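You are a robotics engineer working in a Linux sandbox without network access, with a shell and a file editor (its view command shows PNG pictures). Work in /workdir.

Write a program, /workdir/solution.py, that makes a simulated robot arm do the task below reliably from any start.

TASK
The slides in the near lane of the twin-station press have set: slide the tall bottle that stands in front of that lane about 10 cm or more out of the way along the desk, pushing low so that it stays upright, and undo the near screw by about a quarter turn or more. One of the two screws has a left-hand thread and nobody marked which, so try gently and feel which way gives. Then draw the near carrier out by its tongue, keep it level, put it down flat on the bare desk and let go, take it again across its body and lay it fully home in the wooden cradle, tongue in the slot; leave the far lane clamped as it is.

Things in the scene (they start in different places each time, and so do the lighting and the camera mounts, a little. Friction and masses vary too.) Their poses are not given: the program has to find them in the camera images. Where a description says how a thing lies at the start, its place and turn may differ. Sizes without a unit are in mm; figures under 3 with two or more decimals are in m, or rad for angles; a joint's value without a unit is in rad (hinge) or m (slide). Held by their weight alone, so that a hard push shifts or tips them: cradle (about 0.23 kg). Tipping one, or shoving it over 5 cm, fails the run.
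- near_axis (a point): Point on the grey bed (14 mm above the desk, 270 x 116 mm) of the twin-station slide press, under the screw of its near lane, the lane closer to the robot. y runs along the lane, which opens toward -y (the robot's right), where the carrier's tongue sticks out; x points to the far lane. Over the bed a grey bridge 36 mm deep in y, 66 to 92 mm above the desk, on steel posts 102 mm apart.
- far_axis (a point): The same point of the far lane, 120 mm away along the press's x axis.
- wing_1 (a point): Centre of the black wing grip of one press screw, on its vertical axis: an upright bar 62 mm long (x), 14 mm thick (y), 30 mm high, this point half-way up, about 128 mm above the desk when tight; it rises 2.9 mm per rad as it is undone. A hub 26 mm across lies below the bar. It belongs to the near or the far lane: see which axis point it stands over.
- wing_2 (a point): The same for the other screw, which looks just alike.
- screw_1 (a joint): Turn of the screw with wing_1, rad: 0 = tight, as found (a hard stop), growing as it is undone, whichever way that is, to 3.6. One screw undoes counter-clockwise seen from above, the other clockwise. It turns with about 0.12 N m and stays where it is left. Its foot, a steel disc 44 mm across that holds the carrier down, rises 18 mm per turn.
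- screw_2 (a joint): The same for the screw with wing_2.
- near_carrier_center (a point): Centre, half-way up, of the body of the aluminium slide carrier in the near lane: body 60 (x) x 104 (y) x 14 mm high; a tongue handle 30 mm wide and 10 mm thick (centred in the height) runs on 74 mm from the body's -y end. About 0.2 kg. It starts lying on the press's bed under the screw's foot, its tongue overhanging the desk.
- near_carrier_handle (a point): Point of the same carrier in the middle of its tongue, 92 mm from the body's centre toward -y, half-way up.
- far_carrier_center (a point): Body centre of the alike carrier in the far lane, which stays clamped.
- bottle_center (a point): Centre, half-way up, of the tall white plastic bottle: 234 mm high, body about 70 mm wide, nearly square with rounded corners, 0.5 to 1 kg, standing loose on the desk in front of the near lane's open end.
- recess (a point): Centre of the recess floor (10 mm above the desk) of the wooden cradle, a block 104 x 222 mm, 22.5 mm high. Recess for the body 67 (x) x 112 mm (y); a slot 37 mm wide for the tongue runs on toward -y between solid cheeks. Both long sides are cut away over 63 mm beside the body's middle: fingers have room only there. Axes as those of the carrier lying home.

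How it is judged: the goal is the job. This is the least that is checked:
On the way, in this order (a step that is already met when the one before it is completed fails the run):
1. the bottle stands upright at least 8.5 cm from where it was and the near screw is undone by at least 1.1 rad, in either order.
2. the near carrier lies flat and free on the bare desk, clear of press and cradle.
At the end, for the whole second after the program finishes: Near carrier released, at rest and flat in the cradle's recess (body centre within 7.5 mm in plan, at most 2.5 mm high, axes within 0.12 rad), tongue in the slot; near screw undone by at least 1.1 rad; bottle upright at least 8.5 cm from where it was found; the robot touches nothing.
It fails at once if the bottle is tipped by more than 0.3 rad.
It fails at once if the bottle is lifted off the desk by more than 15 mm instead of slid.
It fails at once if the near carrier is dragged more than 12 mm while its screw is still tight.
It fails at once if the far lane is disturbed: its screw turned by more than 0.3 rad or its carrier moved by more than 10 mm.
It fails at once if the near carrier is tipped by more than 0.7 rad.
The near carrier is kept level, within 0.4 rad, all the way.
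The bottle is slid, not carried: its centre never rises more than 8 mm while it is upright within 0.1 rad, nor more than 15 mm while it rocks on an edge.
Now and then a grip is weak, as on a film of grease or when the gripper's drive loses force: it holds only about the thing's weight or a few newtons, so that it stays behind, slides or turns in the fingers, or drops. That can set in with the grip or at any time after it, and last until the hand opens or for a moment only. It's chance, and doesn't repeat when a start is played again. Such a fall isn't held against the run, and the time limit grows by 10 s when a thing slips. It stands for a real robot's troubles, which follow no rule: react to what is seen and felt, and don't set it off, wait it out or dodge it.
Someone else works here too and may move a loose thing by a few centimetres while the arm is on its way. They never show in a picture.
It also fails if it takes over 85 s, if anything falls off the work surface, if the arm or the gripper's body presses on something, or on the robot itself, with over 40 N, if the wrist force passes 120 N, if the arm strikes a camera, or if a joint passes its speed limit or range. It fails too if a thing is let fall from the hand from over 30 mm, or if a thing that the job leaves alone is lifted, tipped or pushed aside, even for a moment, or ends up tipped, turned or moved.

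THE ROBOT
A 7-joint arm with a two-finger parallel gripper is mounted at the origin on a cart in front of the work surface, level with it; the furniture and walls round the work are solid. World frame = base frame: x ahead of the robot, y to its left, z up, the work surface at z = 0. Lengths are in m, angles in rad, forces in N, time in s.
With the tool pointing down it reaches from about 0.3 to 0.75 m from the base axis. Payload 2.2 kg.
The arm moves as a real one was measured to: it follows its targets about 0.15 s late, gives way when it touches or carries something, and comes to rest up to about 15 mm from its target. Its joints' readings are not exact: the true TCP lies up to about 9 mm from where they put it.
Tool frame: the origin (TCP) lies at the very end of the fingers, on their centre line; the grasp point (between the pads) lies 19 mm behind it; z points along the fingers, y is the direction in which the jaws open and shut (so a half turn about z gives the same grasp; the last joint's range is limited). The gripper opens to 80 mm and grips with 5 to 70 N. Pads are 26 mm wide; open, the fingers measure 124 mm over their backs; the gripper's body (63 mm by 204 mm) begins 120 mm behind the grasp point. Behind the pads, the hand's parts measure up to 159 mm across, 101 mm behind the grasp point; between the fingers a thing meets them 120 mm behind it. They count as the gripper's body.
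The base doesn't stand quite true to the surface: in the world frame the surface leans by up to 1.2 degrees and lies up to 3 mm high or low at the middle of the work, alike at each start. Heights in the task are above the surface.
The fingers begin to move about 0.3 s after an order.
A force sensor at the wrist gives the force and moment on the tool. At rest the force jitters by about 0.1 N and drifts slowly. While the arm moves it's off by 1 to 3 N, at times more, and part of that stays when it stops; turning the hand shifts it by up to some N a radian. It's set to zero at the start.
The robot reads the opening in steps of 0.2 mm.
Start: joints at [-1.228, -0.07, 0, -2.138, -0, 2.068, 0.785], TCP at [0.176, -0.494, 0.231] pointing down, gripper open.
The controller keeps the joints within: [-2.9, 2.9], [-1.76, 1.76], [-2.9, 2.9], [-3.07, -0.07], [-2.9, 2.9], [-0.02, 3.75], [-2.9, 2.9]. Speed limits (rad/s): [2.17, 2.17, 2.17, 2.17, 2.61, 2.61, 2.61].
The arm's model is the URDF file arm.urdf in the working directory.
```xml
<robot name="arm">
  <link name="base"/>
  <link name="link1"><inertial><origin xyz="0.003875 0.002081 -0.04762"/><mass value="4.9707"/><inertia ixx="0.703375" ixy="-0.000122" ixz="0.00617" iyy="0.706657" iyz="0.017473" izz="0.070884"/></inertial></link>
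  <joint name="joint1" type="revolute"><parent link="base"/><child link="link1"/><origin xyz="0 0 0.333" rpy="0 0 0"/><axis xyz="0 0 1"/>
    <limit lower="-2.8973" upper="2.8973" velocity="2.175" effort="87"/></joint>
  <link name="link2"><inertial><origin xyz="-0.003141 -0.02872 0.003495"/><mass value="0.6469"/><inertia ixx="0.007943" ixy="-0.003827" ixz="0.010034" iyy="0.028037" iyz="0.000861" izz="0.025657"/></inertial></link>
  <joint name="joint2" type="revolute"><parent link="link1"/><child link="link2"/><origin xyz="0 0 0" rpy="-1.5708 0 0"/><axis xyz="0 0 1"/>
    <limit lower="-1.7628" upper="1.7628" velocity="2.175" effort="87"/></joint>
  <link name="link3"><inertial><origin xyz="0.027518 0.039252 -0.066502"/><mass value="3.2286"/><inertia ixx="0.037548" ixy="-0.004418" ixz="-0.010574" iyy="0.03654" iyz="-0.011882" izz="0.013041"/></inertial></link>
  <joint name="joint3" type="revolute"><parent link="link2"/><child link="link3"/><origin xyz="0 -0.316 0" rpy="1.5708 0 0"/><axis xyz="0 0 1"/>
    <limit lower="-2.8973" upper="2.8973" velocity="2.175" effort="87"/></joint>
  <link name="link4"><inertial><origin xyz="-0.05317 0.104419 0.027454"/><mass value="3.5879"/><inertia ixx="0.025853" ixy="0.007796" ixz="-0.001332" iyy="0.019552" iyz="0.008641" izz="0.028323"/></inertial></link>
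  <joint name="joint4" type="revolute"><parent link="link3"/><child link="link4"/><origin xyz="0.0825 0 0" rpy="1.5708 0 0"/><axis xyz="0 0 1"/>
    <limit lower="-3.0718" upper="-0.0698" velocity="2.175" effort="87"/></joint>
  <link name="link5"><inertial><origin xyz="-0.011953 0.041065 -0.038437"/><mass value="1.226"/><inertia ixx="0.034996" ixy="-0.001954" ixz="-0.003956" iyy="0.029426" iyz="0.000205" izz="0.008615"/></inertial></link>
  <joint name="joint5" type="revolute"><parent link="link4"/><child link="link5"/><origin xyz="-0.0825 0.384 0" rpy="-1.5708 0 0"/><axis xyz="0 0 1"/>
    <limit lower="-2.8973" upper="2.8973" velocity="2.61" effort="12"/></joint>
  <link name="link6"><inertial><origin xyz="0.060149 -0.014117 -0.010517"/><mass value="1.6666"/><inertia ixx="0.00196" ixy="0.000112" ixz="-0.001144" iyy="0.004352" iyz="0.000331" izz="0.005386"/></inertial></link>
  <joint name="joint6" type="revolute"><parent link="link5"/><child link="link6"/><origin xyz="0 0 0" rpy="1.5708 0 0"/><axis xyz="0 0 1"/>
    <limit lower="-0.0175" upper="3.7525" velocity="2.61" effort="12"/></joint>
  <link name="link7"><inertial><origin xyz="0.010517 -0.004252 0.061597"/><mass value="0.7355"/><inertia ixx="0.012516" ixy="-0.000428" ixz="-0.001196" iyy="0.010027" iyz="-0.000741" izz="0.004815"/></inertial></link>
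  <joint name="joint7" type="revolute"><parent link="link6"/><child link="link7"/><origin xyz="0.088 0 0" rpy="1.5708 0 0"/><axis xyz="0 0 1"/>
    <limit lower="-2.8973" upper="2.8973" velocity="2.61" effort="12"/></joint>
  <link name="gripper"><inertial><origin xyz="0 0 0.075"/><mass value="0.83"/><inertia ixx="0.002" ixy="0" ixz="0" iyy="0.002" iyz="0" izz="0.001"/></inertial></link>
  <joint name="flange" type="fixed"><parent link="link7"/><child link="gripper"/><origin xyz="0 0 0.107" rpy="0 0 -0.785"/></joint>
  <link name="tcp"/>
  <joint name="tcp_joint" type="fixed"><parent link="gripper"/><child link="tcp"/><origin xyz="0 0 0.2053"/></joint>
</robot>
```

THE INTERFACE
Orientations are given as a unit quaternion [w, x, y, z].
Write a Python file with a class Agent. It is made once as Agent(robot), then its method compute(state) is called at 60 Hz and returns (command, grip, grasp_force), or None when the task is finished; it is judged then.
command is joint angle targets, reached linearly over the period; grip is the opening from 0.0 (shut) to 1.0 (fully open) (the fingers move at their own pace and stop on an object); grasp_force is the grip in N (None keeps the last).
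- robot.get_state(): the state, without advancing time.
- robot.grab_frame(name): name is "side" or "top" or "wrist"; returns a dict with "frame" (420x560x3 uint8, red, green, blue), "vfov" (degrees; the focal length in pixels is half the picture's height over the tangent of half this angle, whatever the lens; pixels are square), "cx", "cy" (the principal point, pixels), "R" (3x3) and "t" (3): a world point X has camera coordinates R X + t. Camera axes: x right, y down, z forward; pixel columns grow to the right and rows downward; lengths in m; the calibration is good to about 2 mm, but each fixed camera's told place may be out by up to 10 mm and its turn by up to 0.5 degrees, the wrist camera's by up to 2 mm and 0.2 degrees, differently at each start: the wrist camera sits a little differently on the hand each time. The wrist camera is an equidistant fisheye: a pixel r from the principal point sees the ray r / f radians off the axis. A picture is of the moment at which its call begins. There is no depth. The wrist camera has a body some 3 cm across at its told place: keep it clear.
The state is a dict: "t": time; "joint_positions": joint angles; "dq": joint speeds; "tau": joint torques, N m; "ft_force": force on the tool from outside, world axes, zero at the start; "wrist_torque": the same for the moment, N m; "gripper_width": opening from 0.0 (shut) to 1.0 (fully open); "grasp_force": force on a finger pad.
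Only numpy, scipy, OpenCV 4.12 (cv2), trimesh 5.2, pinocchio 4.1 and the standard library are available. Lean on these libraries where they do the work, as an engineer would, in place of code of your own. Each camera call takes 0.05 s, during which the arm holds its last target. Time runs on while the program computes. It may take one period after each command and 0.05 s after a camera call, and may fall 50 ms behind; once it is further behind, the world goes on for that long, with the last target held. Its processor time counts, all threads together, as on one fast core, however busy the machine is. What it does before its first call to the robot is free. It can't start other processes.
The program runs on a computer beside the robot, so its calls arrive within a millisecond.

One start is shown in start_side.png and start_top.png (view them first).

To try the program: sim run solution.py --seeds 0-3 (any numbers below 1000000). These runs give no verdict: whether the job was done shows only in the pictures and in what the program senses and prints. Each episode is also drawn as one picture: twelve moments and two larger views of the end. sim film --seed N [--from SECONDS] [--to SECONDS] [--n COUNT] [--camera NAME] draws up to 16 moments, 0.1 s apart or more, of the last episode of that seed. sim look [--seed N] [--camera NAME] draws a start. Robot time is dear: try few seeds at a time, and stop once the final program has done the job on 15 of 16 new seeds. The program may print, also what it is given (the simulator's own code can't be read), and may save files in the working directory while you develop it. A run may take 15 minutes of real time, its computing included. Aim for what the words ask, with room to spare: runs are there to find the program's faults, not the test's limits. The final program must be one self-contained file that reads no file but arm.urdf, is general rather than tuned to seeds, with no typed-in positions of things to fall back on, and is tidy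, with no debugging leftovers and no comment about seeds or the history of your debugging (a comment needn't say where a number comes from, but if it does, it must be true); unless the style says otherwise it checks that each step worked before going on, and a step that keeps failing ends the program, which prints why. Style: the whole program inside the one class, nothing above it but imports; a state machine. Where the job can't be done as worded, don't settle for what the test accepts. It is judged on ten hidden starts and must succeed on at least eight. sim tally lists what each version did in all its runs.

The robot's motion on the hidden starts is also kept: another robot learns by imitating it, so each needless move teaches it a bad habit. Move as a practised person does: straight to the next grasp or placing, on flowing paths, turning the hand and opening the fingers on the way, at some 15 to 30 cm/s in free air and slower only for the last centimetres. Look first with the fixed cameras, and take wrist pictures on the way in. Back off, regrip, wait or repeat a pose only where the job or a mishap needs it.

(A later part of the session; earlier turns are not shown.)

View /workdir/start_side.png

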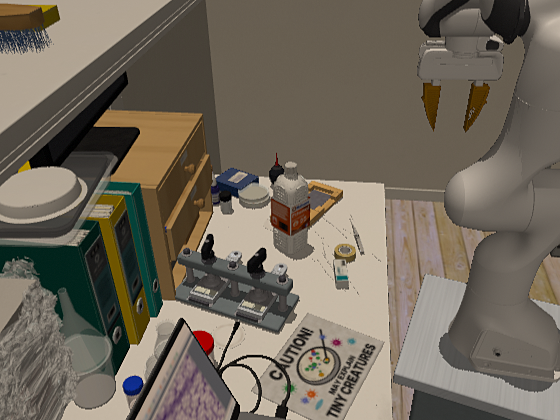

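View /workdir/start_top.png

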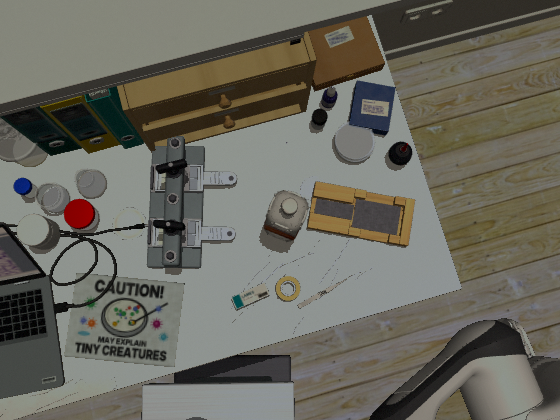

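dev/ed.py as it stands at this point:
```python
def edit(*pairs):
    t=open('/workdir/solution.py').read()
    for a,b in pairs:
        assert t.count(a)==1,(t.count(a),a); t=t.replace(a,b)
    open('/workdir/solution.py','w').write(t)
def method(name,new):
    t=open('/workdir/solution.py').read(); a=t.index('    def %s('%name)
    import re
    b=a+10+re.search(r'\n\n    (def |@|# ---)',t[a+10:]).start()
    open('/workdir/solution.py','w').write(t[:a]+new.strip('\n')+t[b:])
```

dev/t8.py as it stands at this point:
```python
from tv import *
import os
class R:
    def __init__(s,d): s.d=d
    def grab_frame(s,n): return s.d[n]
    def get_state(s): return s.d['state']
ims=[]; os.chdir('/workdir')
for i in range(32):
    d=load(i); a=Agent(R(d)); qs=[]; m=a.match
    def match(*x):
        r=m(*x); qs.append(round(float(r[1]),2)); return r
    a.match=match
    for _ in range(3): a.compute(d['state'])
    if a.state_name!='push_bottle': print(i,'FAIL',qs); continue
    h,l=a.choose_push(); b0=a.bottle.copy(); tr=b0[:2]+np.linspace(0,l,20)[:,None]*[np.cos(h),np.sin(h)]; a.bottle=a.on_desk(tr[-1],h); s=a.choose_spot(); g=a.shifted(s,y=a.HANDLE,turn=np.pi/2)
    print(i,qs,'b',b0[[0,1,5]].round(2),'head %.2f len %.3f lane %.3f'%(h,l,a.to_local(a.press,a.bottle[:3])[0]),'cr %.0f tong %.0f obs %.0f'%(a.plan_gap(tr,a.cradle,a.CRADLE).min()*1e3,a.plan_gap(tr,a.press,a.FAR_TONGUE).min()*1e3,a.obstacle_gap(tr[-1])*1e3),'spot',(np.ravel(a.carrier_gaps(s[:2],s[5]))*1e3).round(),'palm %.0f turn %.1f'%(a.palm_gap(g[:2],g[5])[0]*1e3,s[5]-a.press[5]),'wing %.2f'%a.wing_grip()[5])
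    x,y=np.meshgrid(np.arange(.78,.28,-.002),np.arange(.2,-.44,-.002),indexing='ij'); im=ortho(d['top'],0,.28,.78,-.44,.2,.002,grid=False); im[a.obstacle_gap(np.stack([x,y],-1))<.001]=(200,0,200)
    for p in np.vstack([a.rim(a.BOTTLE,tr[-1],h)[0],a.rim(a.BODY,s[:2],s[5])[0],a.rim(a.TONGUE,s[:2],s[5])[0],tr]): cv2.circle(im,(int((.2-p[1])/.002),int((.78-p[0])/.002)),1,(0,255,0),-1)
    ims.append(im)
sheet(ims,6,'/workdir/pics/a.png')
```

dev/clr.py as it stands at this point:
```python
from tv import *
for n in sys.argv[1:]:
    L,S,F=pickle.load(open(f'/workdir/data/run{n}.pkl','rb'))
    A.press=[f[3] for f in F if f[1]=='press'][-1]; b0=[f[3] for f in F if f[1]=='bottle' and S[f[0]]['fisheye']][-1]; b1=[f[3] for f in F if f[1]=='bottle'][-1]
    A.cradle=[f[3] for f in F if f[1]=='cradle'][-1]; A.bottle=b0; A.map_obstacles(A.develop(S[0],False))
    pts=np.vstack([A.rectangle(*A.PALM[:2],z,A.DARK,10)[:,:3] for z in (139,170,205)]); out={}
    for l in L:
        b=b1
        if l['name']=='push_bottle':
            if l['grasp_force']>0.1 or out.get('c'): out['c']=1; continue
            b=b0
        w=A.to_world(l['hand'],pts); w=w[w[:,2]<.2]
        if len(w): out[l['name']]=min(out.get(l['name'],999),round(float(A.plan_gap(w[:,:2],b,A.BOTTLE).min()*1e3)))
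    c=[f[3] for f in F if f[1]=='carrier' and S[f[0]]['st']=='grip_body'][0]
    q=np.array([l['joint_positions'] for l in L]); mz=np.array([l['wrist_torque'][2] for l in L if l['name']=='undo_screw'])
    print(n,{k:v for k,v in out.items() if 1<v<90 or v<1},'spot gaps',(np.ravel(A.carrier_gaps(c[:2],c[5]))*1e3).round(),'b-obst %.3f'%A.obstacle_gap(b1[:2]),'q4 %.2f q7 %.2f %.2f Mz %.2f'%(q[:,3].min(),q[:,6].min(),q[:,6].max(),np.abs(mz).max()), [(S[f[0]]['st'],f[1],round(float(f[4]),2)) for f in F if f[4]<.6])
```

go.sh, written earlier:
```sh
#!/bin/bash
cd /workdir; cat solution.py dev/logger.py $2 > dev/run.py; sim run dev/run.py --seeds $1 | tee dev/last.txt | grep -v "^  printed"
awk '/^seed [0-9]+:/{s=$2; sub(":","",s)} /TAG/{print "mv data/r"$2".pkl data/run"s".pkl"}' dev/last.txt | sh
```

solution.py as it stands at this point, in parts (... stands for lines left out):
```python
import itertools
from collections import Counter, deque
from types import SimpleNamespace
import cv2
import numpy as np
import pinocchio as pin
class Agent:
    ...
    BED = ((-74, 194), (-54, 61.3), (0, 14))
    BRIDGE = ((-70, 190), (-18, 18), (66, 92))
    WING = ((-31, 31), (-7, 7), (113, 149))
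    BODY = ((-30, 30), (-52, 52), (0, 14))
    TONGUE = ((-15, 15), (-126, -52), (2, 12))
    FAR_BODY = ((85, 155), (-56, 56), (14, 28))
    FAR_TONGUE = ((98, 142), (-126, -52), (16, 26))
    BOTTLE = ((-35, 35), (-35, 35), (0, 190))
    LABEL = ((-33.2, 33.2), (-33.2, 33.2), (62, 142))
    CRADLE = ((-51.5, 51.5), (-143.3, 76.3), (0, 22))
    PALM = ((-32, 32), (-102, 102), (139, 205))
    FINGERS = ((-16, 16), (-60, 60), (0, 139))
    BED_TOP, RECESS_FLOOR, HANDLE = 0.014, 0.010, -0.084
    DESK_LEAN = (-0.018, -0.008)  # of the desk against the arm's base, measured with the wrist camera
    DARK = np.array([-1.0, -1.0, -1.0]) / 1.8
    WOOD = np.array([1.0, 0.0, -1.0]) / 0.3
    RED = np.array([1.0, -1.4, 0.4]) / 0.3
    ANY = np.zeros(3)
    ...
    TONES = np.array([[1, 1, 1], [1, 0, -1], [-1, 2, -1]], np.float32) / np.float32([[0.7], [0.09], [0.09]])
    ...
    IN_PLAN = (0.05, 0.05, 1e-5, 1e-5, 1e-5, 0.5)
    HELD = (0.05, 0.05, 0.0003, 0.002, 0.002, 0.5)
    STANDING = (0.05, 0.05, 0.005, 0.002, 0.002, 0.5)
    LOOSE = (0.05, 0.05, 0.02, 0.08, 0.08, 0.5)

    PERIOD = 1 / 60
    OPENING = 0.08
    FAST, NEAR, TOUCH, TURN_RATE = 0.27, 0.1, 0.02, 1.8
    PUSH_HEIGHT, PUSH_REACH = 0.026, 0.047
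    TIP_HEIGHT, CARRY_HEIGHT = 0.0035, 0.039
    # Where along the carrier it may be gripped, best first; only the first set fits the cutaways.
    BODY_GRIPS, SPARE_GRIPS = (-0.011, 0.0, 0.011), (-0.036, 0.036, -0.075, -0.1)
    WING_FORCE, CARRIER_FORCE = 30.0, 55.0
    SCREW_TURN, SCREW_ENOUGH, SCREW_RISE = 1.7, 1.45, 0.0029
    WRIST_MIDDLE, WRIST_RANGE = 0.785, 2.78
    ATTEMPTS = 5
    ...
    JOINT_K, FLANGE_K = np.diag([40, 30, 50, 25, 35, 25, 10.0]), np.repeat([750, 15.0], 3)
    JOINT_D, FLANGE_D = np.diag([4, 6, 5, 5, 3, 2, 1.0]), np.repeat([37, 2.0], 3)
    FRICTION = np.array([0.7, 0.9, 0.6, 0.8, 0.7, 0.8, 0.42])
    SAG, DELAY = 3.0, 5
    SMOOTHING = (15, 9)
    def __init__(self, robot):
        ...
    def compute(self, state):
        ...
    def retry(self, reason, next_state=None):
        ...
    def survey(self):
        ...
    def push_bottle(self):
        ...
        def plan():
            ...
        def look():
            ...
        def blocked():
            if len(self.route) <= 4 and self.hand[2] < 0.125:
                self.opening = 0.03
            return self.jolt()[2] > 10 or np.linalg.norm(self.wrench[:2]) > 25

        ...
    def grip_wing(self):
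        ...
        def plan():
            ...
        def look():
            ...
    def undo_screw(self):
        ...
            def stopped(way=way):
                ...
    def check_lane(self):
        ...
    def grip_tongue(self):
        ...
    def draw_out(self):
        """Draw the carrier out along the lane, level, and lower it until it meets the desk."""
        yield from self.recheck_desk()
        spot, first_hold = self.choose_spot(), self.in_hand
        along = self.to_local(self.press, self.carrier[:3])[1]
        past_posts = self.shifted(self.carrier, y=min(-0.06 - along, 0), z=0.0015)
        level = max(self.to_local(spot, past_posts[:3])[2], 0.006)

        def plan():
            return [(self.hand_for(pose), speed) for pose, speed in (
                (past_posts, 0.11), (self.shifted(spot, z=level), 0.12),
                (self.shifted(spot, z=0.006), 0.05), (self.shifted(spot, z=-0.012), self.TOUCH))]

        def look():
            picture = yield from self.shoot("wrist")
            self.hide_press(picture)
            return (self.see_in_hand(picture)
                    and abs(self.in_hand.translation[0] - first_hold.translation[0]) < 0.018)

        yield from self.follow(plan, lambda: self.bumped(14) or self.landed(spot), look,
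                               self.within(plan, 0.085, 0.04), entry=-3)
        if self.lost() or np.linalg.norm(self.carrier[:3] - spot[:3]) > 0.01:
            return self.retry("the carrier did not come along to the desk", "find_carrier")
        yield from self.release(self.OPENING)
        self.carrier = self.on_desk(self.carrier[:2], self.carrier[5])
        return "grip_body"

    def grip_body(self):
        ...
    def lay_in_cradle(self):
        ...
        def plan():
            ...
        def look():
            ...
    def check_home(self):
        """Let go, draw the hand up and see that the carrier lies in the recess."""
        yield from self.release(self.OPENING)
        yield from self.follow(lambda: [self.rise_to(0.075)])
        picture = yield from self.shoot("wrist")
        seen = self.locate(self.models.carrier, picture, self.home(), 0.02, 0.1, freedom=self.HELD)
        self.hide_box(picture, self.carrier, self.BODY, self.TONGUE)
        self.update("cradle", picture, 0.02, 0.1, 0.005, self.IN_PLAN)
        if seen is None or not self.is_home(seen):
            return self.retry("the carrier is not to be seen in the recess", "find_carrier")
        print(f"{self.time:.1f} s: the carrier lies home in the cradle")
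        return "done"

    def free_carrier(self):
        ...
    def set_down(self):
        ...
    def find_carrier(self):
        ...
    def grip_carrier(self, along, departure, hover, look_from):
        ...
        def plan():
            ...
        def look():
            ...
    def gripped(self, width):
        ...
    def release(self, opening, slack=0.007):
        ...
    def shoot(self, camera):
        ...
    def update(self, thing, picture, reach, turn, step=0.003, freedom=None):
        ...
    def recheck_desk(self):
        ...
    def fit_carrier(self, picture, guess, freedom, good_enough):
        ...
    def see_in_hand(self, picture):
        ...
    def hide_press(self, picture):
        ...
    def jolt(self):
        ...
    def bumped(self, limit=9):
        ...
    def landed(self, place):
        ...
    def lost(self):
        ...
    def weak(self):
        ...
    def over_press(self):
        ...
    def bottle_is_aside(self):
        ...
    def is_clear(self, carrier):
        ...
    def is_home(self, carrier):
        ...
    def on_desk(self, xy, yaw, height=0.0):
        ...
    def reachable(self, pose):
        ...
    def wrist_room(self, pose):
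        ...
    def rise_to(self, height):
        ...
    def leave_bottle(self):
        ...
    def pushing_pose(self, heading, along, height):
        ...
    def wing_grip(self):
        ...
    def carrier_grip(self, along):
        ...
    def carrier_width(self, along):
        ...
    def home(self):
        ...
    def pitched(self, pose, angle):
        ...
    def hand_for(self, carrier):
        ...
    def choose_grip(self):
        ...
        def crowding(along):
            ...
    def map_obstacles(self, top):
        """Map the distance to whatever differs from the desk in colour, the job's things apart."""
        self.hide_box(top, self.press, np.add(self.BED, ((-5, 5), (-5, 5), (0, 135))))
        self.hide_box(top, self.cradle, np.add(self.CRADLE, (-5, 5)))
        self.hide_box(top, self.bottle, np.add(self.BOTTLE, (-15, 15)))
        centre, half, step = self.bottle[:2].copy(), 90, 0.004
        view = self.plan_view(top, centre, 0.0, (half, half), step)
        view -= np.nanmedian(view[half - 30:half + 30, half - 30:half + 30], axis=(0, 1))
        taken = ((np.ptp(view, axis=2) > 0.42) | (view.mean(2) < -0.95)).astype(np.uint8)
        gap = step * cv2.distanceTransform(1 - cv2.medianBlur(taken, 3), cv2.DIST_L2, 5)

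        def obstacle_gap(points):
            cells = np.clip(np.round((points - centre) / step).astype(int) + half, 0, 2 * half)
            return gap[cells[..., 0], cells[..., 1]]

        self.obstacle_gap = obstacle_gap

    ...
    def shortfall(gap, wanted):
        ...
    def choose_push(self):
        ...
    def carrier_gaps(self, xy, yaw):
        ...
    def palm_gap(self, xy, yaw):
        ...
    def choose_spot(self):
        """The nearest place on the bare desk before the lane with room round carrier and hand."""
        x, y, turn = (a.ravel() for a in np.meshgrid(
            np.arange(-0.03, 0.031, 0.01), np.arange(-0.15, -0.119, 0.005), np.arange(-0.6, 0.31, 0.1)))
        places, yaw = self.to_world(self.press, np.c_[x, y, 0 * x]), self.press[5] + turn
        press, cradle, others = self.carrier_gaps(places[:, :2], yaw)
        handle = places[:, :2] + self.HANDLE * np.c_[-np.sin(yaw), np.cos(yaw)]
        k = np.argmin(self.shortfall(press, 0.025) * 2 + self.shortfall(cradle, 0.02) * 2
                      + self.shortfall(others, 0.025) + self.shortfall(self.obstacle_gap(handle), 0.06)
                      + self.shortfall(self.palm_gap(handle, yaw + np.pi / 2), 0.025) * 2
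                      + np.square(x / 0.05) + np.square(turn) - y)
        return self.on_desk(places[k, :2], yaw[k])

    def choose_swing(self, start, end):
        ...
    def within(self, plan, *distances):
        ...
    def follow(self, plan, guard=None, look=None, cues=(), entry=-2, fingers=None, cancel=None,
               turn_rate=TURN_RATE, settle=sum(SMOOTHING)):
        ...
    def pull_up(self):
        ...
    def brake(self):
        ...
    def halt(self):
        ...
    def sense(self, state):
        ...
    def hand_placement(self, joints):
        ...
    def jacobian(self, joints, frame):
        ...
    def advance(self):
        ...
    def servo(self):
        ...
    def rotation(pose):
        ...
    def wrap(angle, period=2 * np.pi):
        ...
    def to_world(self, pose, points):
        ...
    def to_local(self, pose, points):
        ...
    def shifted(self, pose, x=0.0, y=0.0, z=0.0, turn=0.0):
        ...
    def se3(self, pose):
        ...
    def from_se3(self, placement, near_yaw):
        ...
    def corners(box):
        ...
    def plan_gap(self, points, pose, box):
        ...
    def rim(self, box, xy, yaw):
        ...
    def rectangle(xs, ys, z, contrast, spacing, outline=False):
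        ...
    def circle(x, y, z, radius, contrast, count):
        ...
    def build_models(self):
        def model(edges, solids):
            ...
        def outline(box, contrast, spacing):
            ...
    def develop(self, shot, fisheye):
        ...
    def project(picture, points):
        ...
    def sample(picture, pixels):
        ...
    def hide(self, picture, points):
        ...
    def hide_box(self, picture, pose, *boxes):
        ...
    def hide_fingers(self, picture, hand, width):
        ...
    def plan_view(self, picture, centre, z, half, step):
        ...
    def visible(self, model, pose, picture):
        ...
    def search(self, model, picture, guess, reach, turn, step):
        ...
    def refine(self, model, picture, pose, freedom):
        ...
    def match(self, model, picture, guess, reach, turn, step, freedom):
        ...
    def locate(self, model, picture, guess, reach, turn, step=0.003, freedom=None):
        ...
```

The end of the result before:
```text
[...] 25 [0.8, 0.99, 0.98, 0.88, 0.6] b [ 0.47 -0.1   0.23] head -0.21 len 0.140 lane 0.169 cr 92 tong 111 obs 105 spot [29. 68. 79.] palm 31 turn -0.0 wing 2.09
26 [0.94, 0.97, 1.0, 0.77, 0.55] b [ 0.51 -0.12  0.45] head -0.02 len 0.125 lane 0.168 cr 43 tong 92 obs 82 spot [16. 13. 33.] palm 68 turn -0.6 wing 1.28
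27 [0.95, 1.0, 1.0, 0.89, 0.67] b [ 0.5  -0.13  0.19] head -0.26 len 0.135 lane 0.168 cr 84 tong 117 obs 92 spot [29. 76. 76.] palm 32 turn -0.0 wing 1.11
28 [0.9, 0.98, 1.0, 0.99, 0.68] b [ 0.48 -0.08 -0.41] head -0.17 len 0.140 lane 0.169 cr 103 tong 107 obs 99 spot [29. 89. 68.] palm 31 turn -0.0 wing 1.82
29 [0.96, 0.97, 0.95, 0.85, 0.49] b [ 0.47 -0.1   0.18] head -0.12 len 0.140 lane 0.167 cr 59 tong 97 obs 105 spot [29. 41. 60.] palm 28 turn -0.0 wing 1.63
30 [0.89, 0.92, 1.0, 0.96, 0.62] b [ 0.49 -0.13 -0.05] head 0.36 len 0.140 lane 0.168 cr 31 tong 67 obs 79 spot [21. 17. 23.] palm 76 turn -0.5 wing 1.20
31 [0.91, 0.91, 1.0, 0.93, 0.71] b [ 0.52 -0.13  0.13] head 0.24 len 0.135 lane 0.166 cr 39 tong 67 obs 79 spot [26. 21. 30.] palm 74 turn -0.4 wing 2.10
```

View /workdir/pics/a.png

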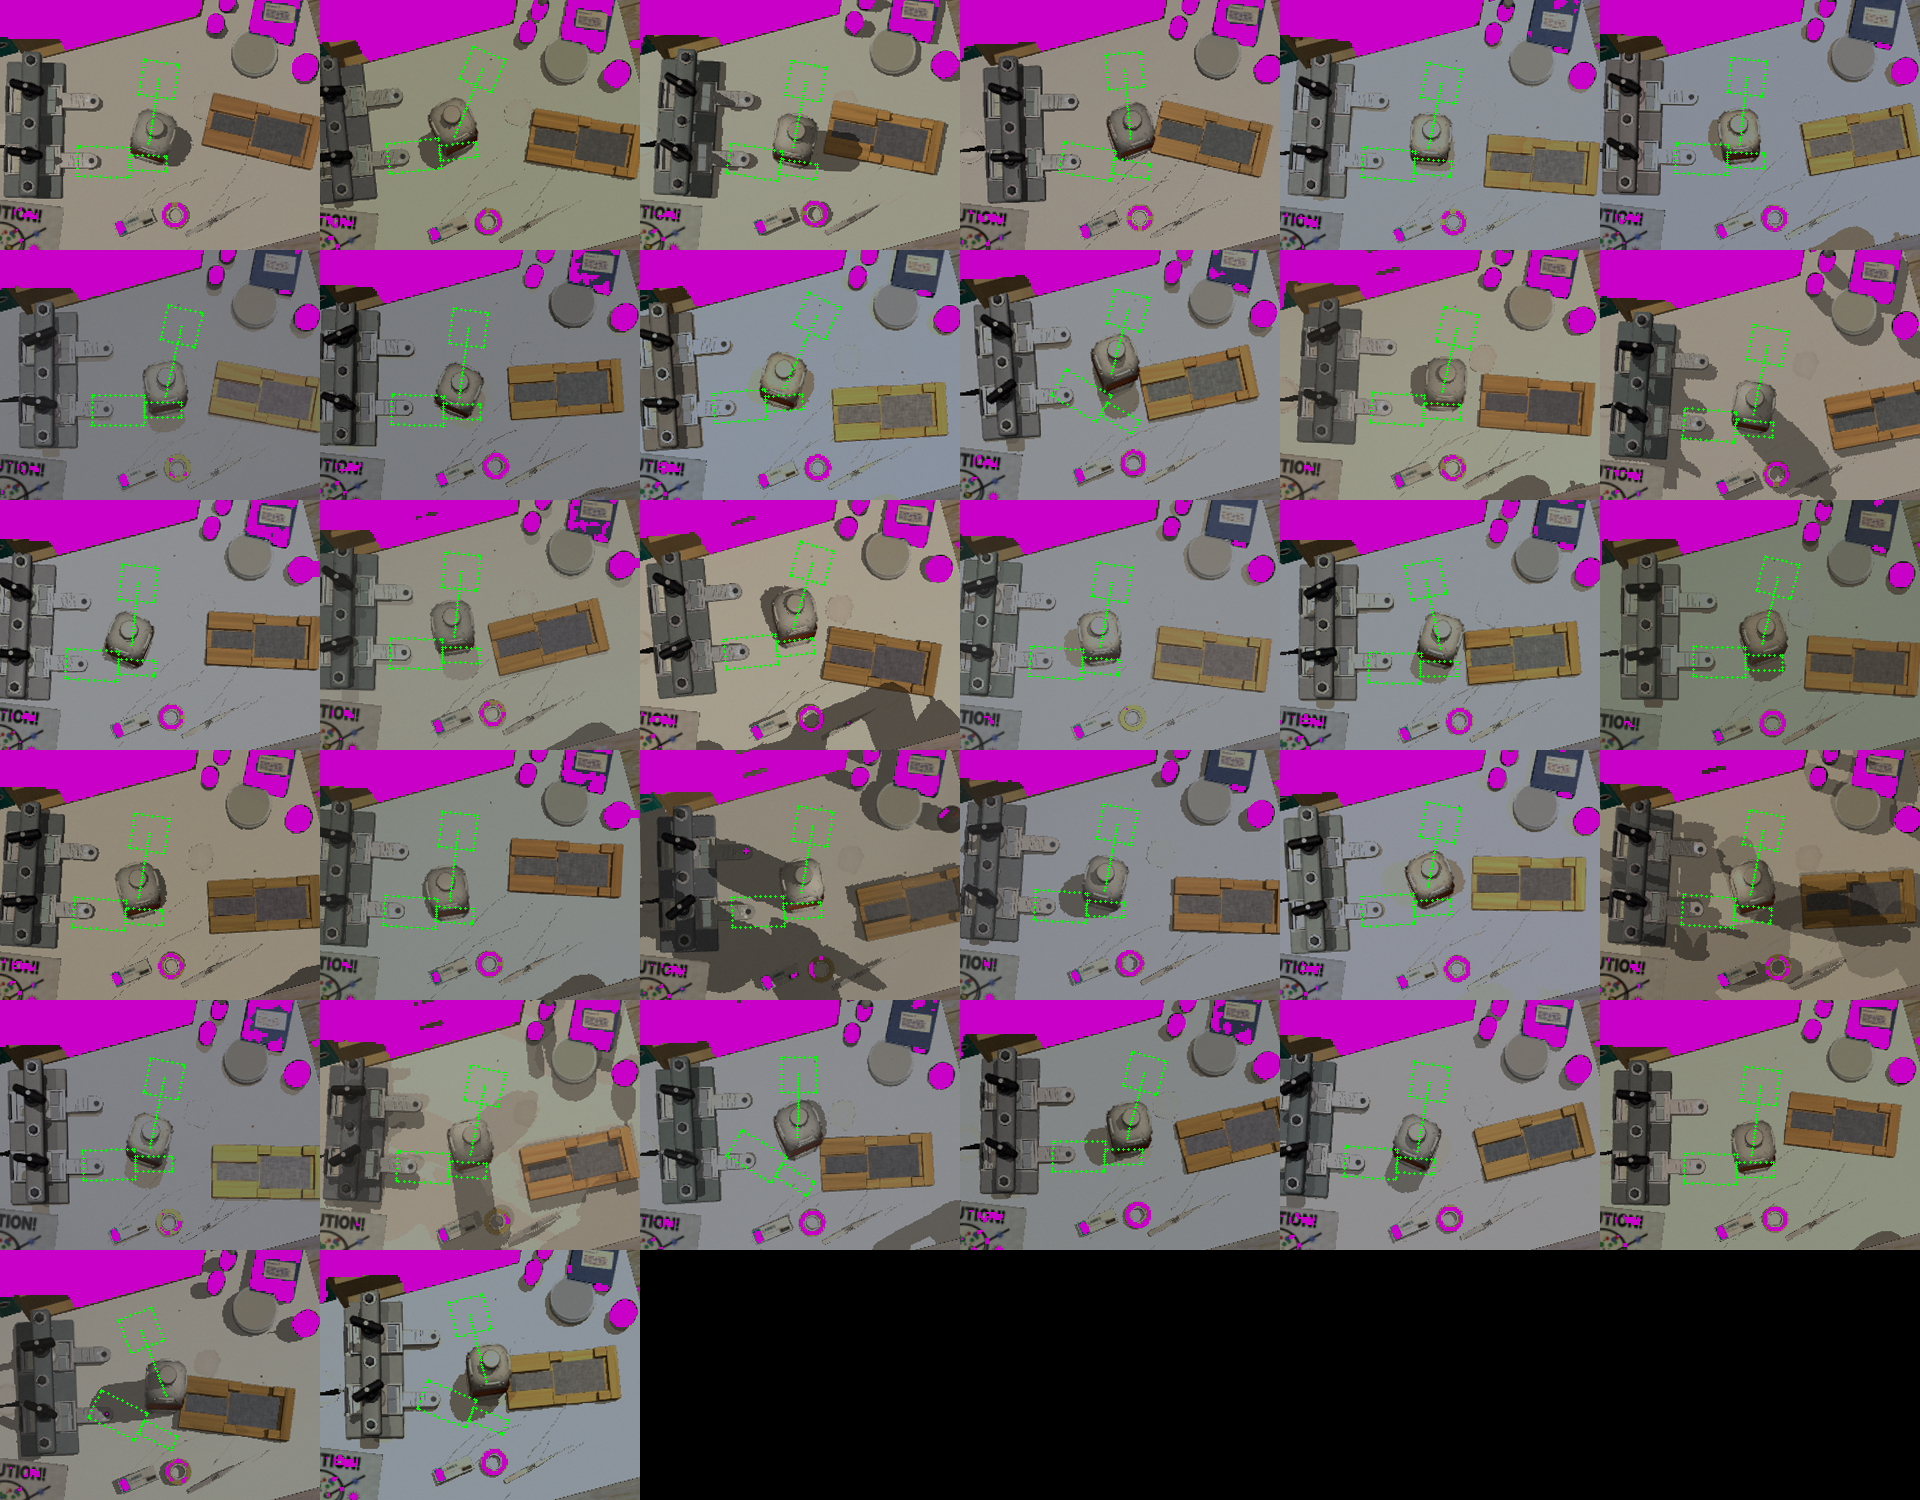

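```bash
cd /workdir/dev; python - <<'E'
from ed import *
edit(("> 0.42) | (view","> 0.35) | (view"),
("            cells = np.clip(np.round((points - centre) / step).astype(int) + half, 0, 2 * half)\n","            origin = centre + (self.press - self.press_seen_by[\"top\"])[:2]\n            cells = np.clip(np.round((points - origin) / step).astype(int) + half, 0, 2 * half)\n"),
("PUSH_REACH = 0.026","PUSH_REACH = 0.031"),
("""        yield from self.release(self.OPENING)
        self.carrier = self.on_desk""","""        yield from self.release(0.042, 0.009)
        self.carrier = self.on_desk"""),
("""        yield from self.release(self.OPENING)
        yield from self.follow(lambda: [self.rise_to(0.08 + 0.035 * self.failures["find_carrier"])])
""","""        yield from self.release(min(self.width + 0.016, self.OPENING), 0.012)
        self.opening = self.OPENING
        yield from self.follow(lambda: [self.rise_to(0.08 + 0.03 * self.failures["find_carrier"])])
"""),
("""                      + np.square(x / 0.05)""","""                      + self.shortfall(self.plan_gap(handle, self.cradle, self.CRADLE), 0.042)
                      + np.square(x / 0.05)"""),
("self.hand[2] < 0.125:","self.hand[2] < 0.13:"),
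)
E
export OMP_NUM_THREADS=1; python t8.py | awk '{$2=$3=$4=$5=$6="";print}' | cut -c1-170 | sed -n '6p;9p;10p;16p;21p;26p;27p;31p'; ./go.sh 9,20,26,30; python clr.py 9 20 26 30
```

View /workdir/pics/a.png

```text
5      b [ 0.49 -0.08 0.11] head -0.11 len 0.135 lane 0.167 cr 116 tong 89 obs 82 spot [29. 80. 78.] palm 28 turn -0.0 wing 1.05
8      b [ 0.5 -0.09 -0.33] head -0.43 len 0.160 lane 0.169 cr 88 tong 120 obs 82 spot [29. 59. 96.] palm 48 turn -0.0 wing 1.56
9      b [ 0.53 -0.1 0.41] head -0.25 len 0.130 lane 0.163 cr 49 tong 92 obs 79 spot [26. 18. 32.] palm 69 turn -0.6 wing 2.21
15      b [ 0.49 -0.08 0.13] head -0.17 len 0.130 lane 0.169 cr 109 tong 101 obs 102 spot [29. 68. 68.] palm 30 turn -0.0 wing 1.39
20      b [ 0.49 -0.12 0.16] head -0.17 len 0.135 lane 0.168 cr 106 tong 107 obs 97 spot [29. 72. 80.] palm 29 turn -0.0 wing 2.24
25      b [ 0.47 -0.1 0.23] head -0.21 len 0.140 lane 0.169 cr 92 tong 111 obs 105 spot [29. 68. 70.] palm 31 turn -0.0 wing 2.09
26      b [ 0.51 -0.12 0.45] head -0.02 len 0.125 lane 0.168 cr 43 tong 92 obs 81 spot [16. 13. 32.] palm 68 turn -0.6 wing 1.28
30      b [ 0.49 -0.13 -0.05] head 0.36 len 0.140 lane 0.168 cr 31 tong 67 obs 78 spot [21. 17. 22.] palm 76 turn -0.5 wing 1.20
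seed 9: ran (23.16 s, 0.33 s of it while the program computed)
  peaks (forces smoothed over 0.04 s; joint_speed as a share of its limit): {'wrist_N': 10.37, 'joint_speed': 0.94}; upsets: ['cradle was moved 22 mm at 4.2 s']
    21.8 s: the carrier lies home in the cradle
    TAG 65831216 survey@0.0 push_bottle@0.1 grip_wing@5.3 undo_screw@8.1 check_lane@10.4 grip_tongue@10.5 draw_out@13.3 grip_body@15.9 lay_in_cradle@17.8 check_home@20.5 done@21.8
    undone 1.55 way 1 bottle [0.126, 0.134] [ 0.657 -0.127] lane [ 0.164 -0.232] home [-0.5 -0.4 10.9  0.7  1.2  2.4]
    minq {'carrier': 0.84, 'press': 0.54, 'cradle': 0.82, 'bottle': 0.57, 'wing': 0.83}
seed 20: ran (23.01 s, 0.33 s of it while the program computed)
  peaks (forces smoothed over 0.04 s; joint_speed as a share of its limit): {'wrist_N': 4.03, 'joint_speed': 0.79}; upsets: ['cradle was moved 26 mm at 3.0 s']
    21.6 s: the carrier lies home in the cradle
    TAG 50297216 survey@0.0 push_bottle@0.1 grip_wing@5.0 undo_screw@7.8 check_lane@10.2 grip_tongue@10.3 draw_out@13.2 grip_body@15.6 lay_in_cradle@17.4 check_home@20.4 done@21.6
    undone 1.56 way 1 bottle [0.135, 0.135] [ 0.625 -0.153] lane [ 0.156 -0.262] home [ 0.2 -0.9 10.2  0.8 -0.4 -1.5]
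    minq {'bottle': 0.86, 'wing': 0.77, 'press': 0.67, 'carrier': 0.71, 'cradle': 0.91}
seed 26: ran (22.82 s, 0.31 s of it while the program computed)
  peaks (forces smoothed over 0.04 s; joint_speed as a share of its limit): {'wrist_N': 7.2, 'joint_speed': 0.81}
    21.5 s: the carrier lies home in the cradle
    TAG 96964142 survey@0.0 push_bottle@0.1 grip_wing@5.2 undo_screw@8.1 check_lane@10.6 grip_tongue@10.7 draw_out@13.1 grip_body@15.4 lay_in_cradle@17.2 check_home@20.2 done@21.5
    undone 1.71 way 1 bottle [0.139, 0.122] [ 0.636 -0.163] lane [ 0.155 -0.26 ] home [-0.6  0.5 10.9  0.8  2.8  2.9]
    minq {'press': 0.53, 'bottle': 0.77, 'cradle': 0.69, 'carrier': 0.73, 'wing': 0.68}
seed 30: ran (23.13 s, 0.27 s of it while the program computed)
  peaks (forces smoothed over 0.04 s; joint_speed as a share of its limit): {'wrist_N': 6.85, 'joint_speed': 0.89}
    21.8 s: the carrier lies home in the cradle
    TAG 28974289 survey@0.0 push_bottle@0.1 grip_wing@5.2 undo_screw@8.4 check_lane@10.9 grip_tongue@10.9 draw_out@13.3 grip_body@15.7 lay_in_cradle@17.6 check_home@20.6 done@21.8
    undone 1.69 way 1 bottle [0.134, 0.117] [ 0.616 -0.088] lane [ 0.147 -0.196] home [-0.1 -0.6 11.1 -0.   1.   2.5]
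    minq {'bottle': 0.47, 'cradle': 0.64, 'wing': 0.76, 'carrier': 0.72, 'press': 0.63}
seed 9 drawn, picture: /workdir/pics/film_51_9.png
seed 20 drawn, picture: /workdir/pics/film_51_20.png
seed 26 drawn, picture: /workdir/pics/film_51_26.png
seed 30 drawn, picture: /workdir/pics/film_51_30.png
4 run
Traceback (most recent call last):
  File "/workdir/dev/clr.py", line 16, in <module>
    print(n,{k:v for k,v in out.items() if 1<v<90 or v<1},'spot gaps',(np.ravel(A.carrier_gaps(c[:2],c[5]))*1e3).round(),'b-obst %.3f'%A.obstacle_gap(b1[:2]),'q4 %.2f q7 %.2f %.2f Mz %.2f'%(q[:,3].min(),q[:,6].min(),q[:,6].max(),np.abs(mz).max()), [(S[f[0]]['st'],f[1],round(float(f[4]),2)) for f in F if f[4]<.6])
                                                                                ~~~~~~~~~~~~~~^^^^^^^^^^^^
  File "<string>", line 642, in carrier_gaps
  File "<string>", line 611, in obstacle_gap
KeyError: 'top'
```

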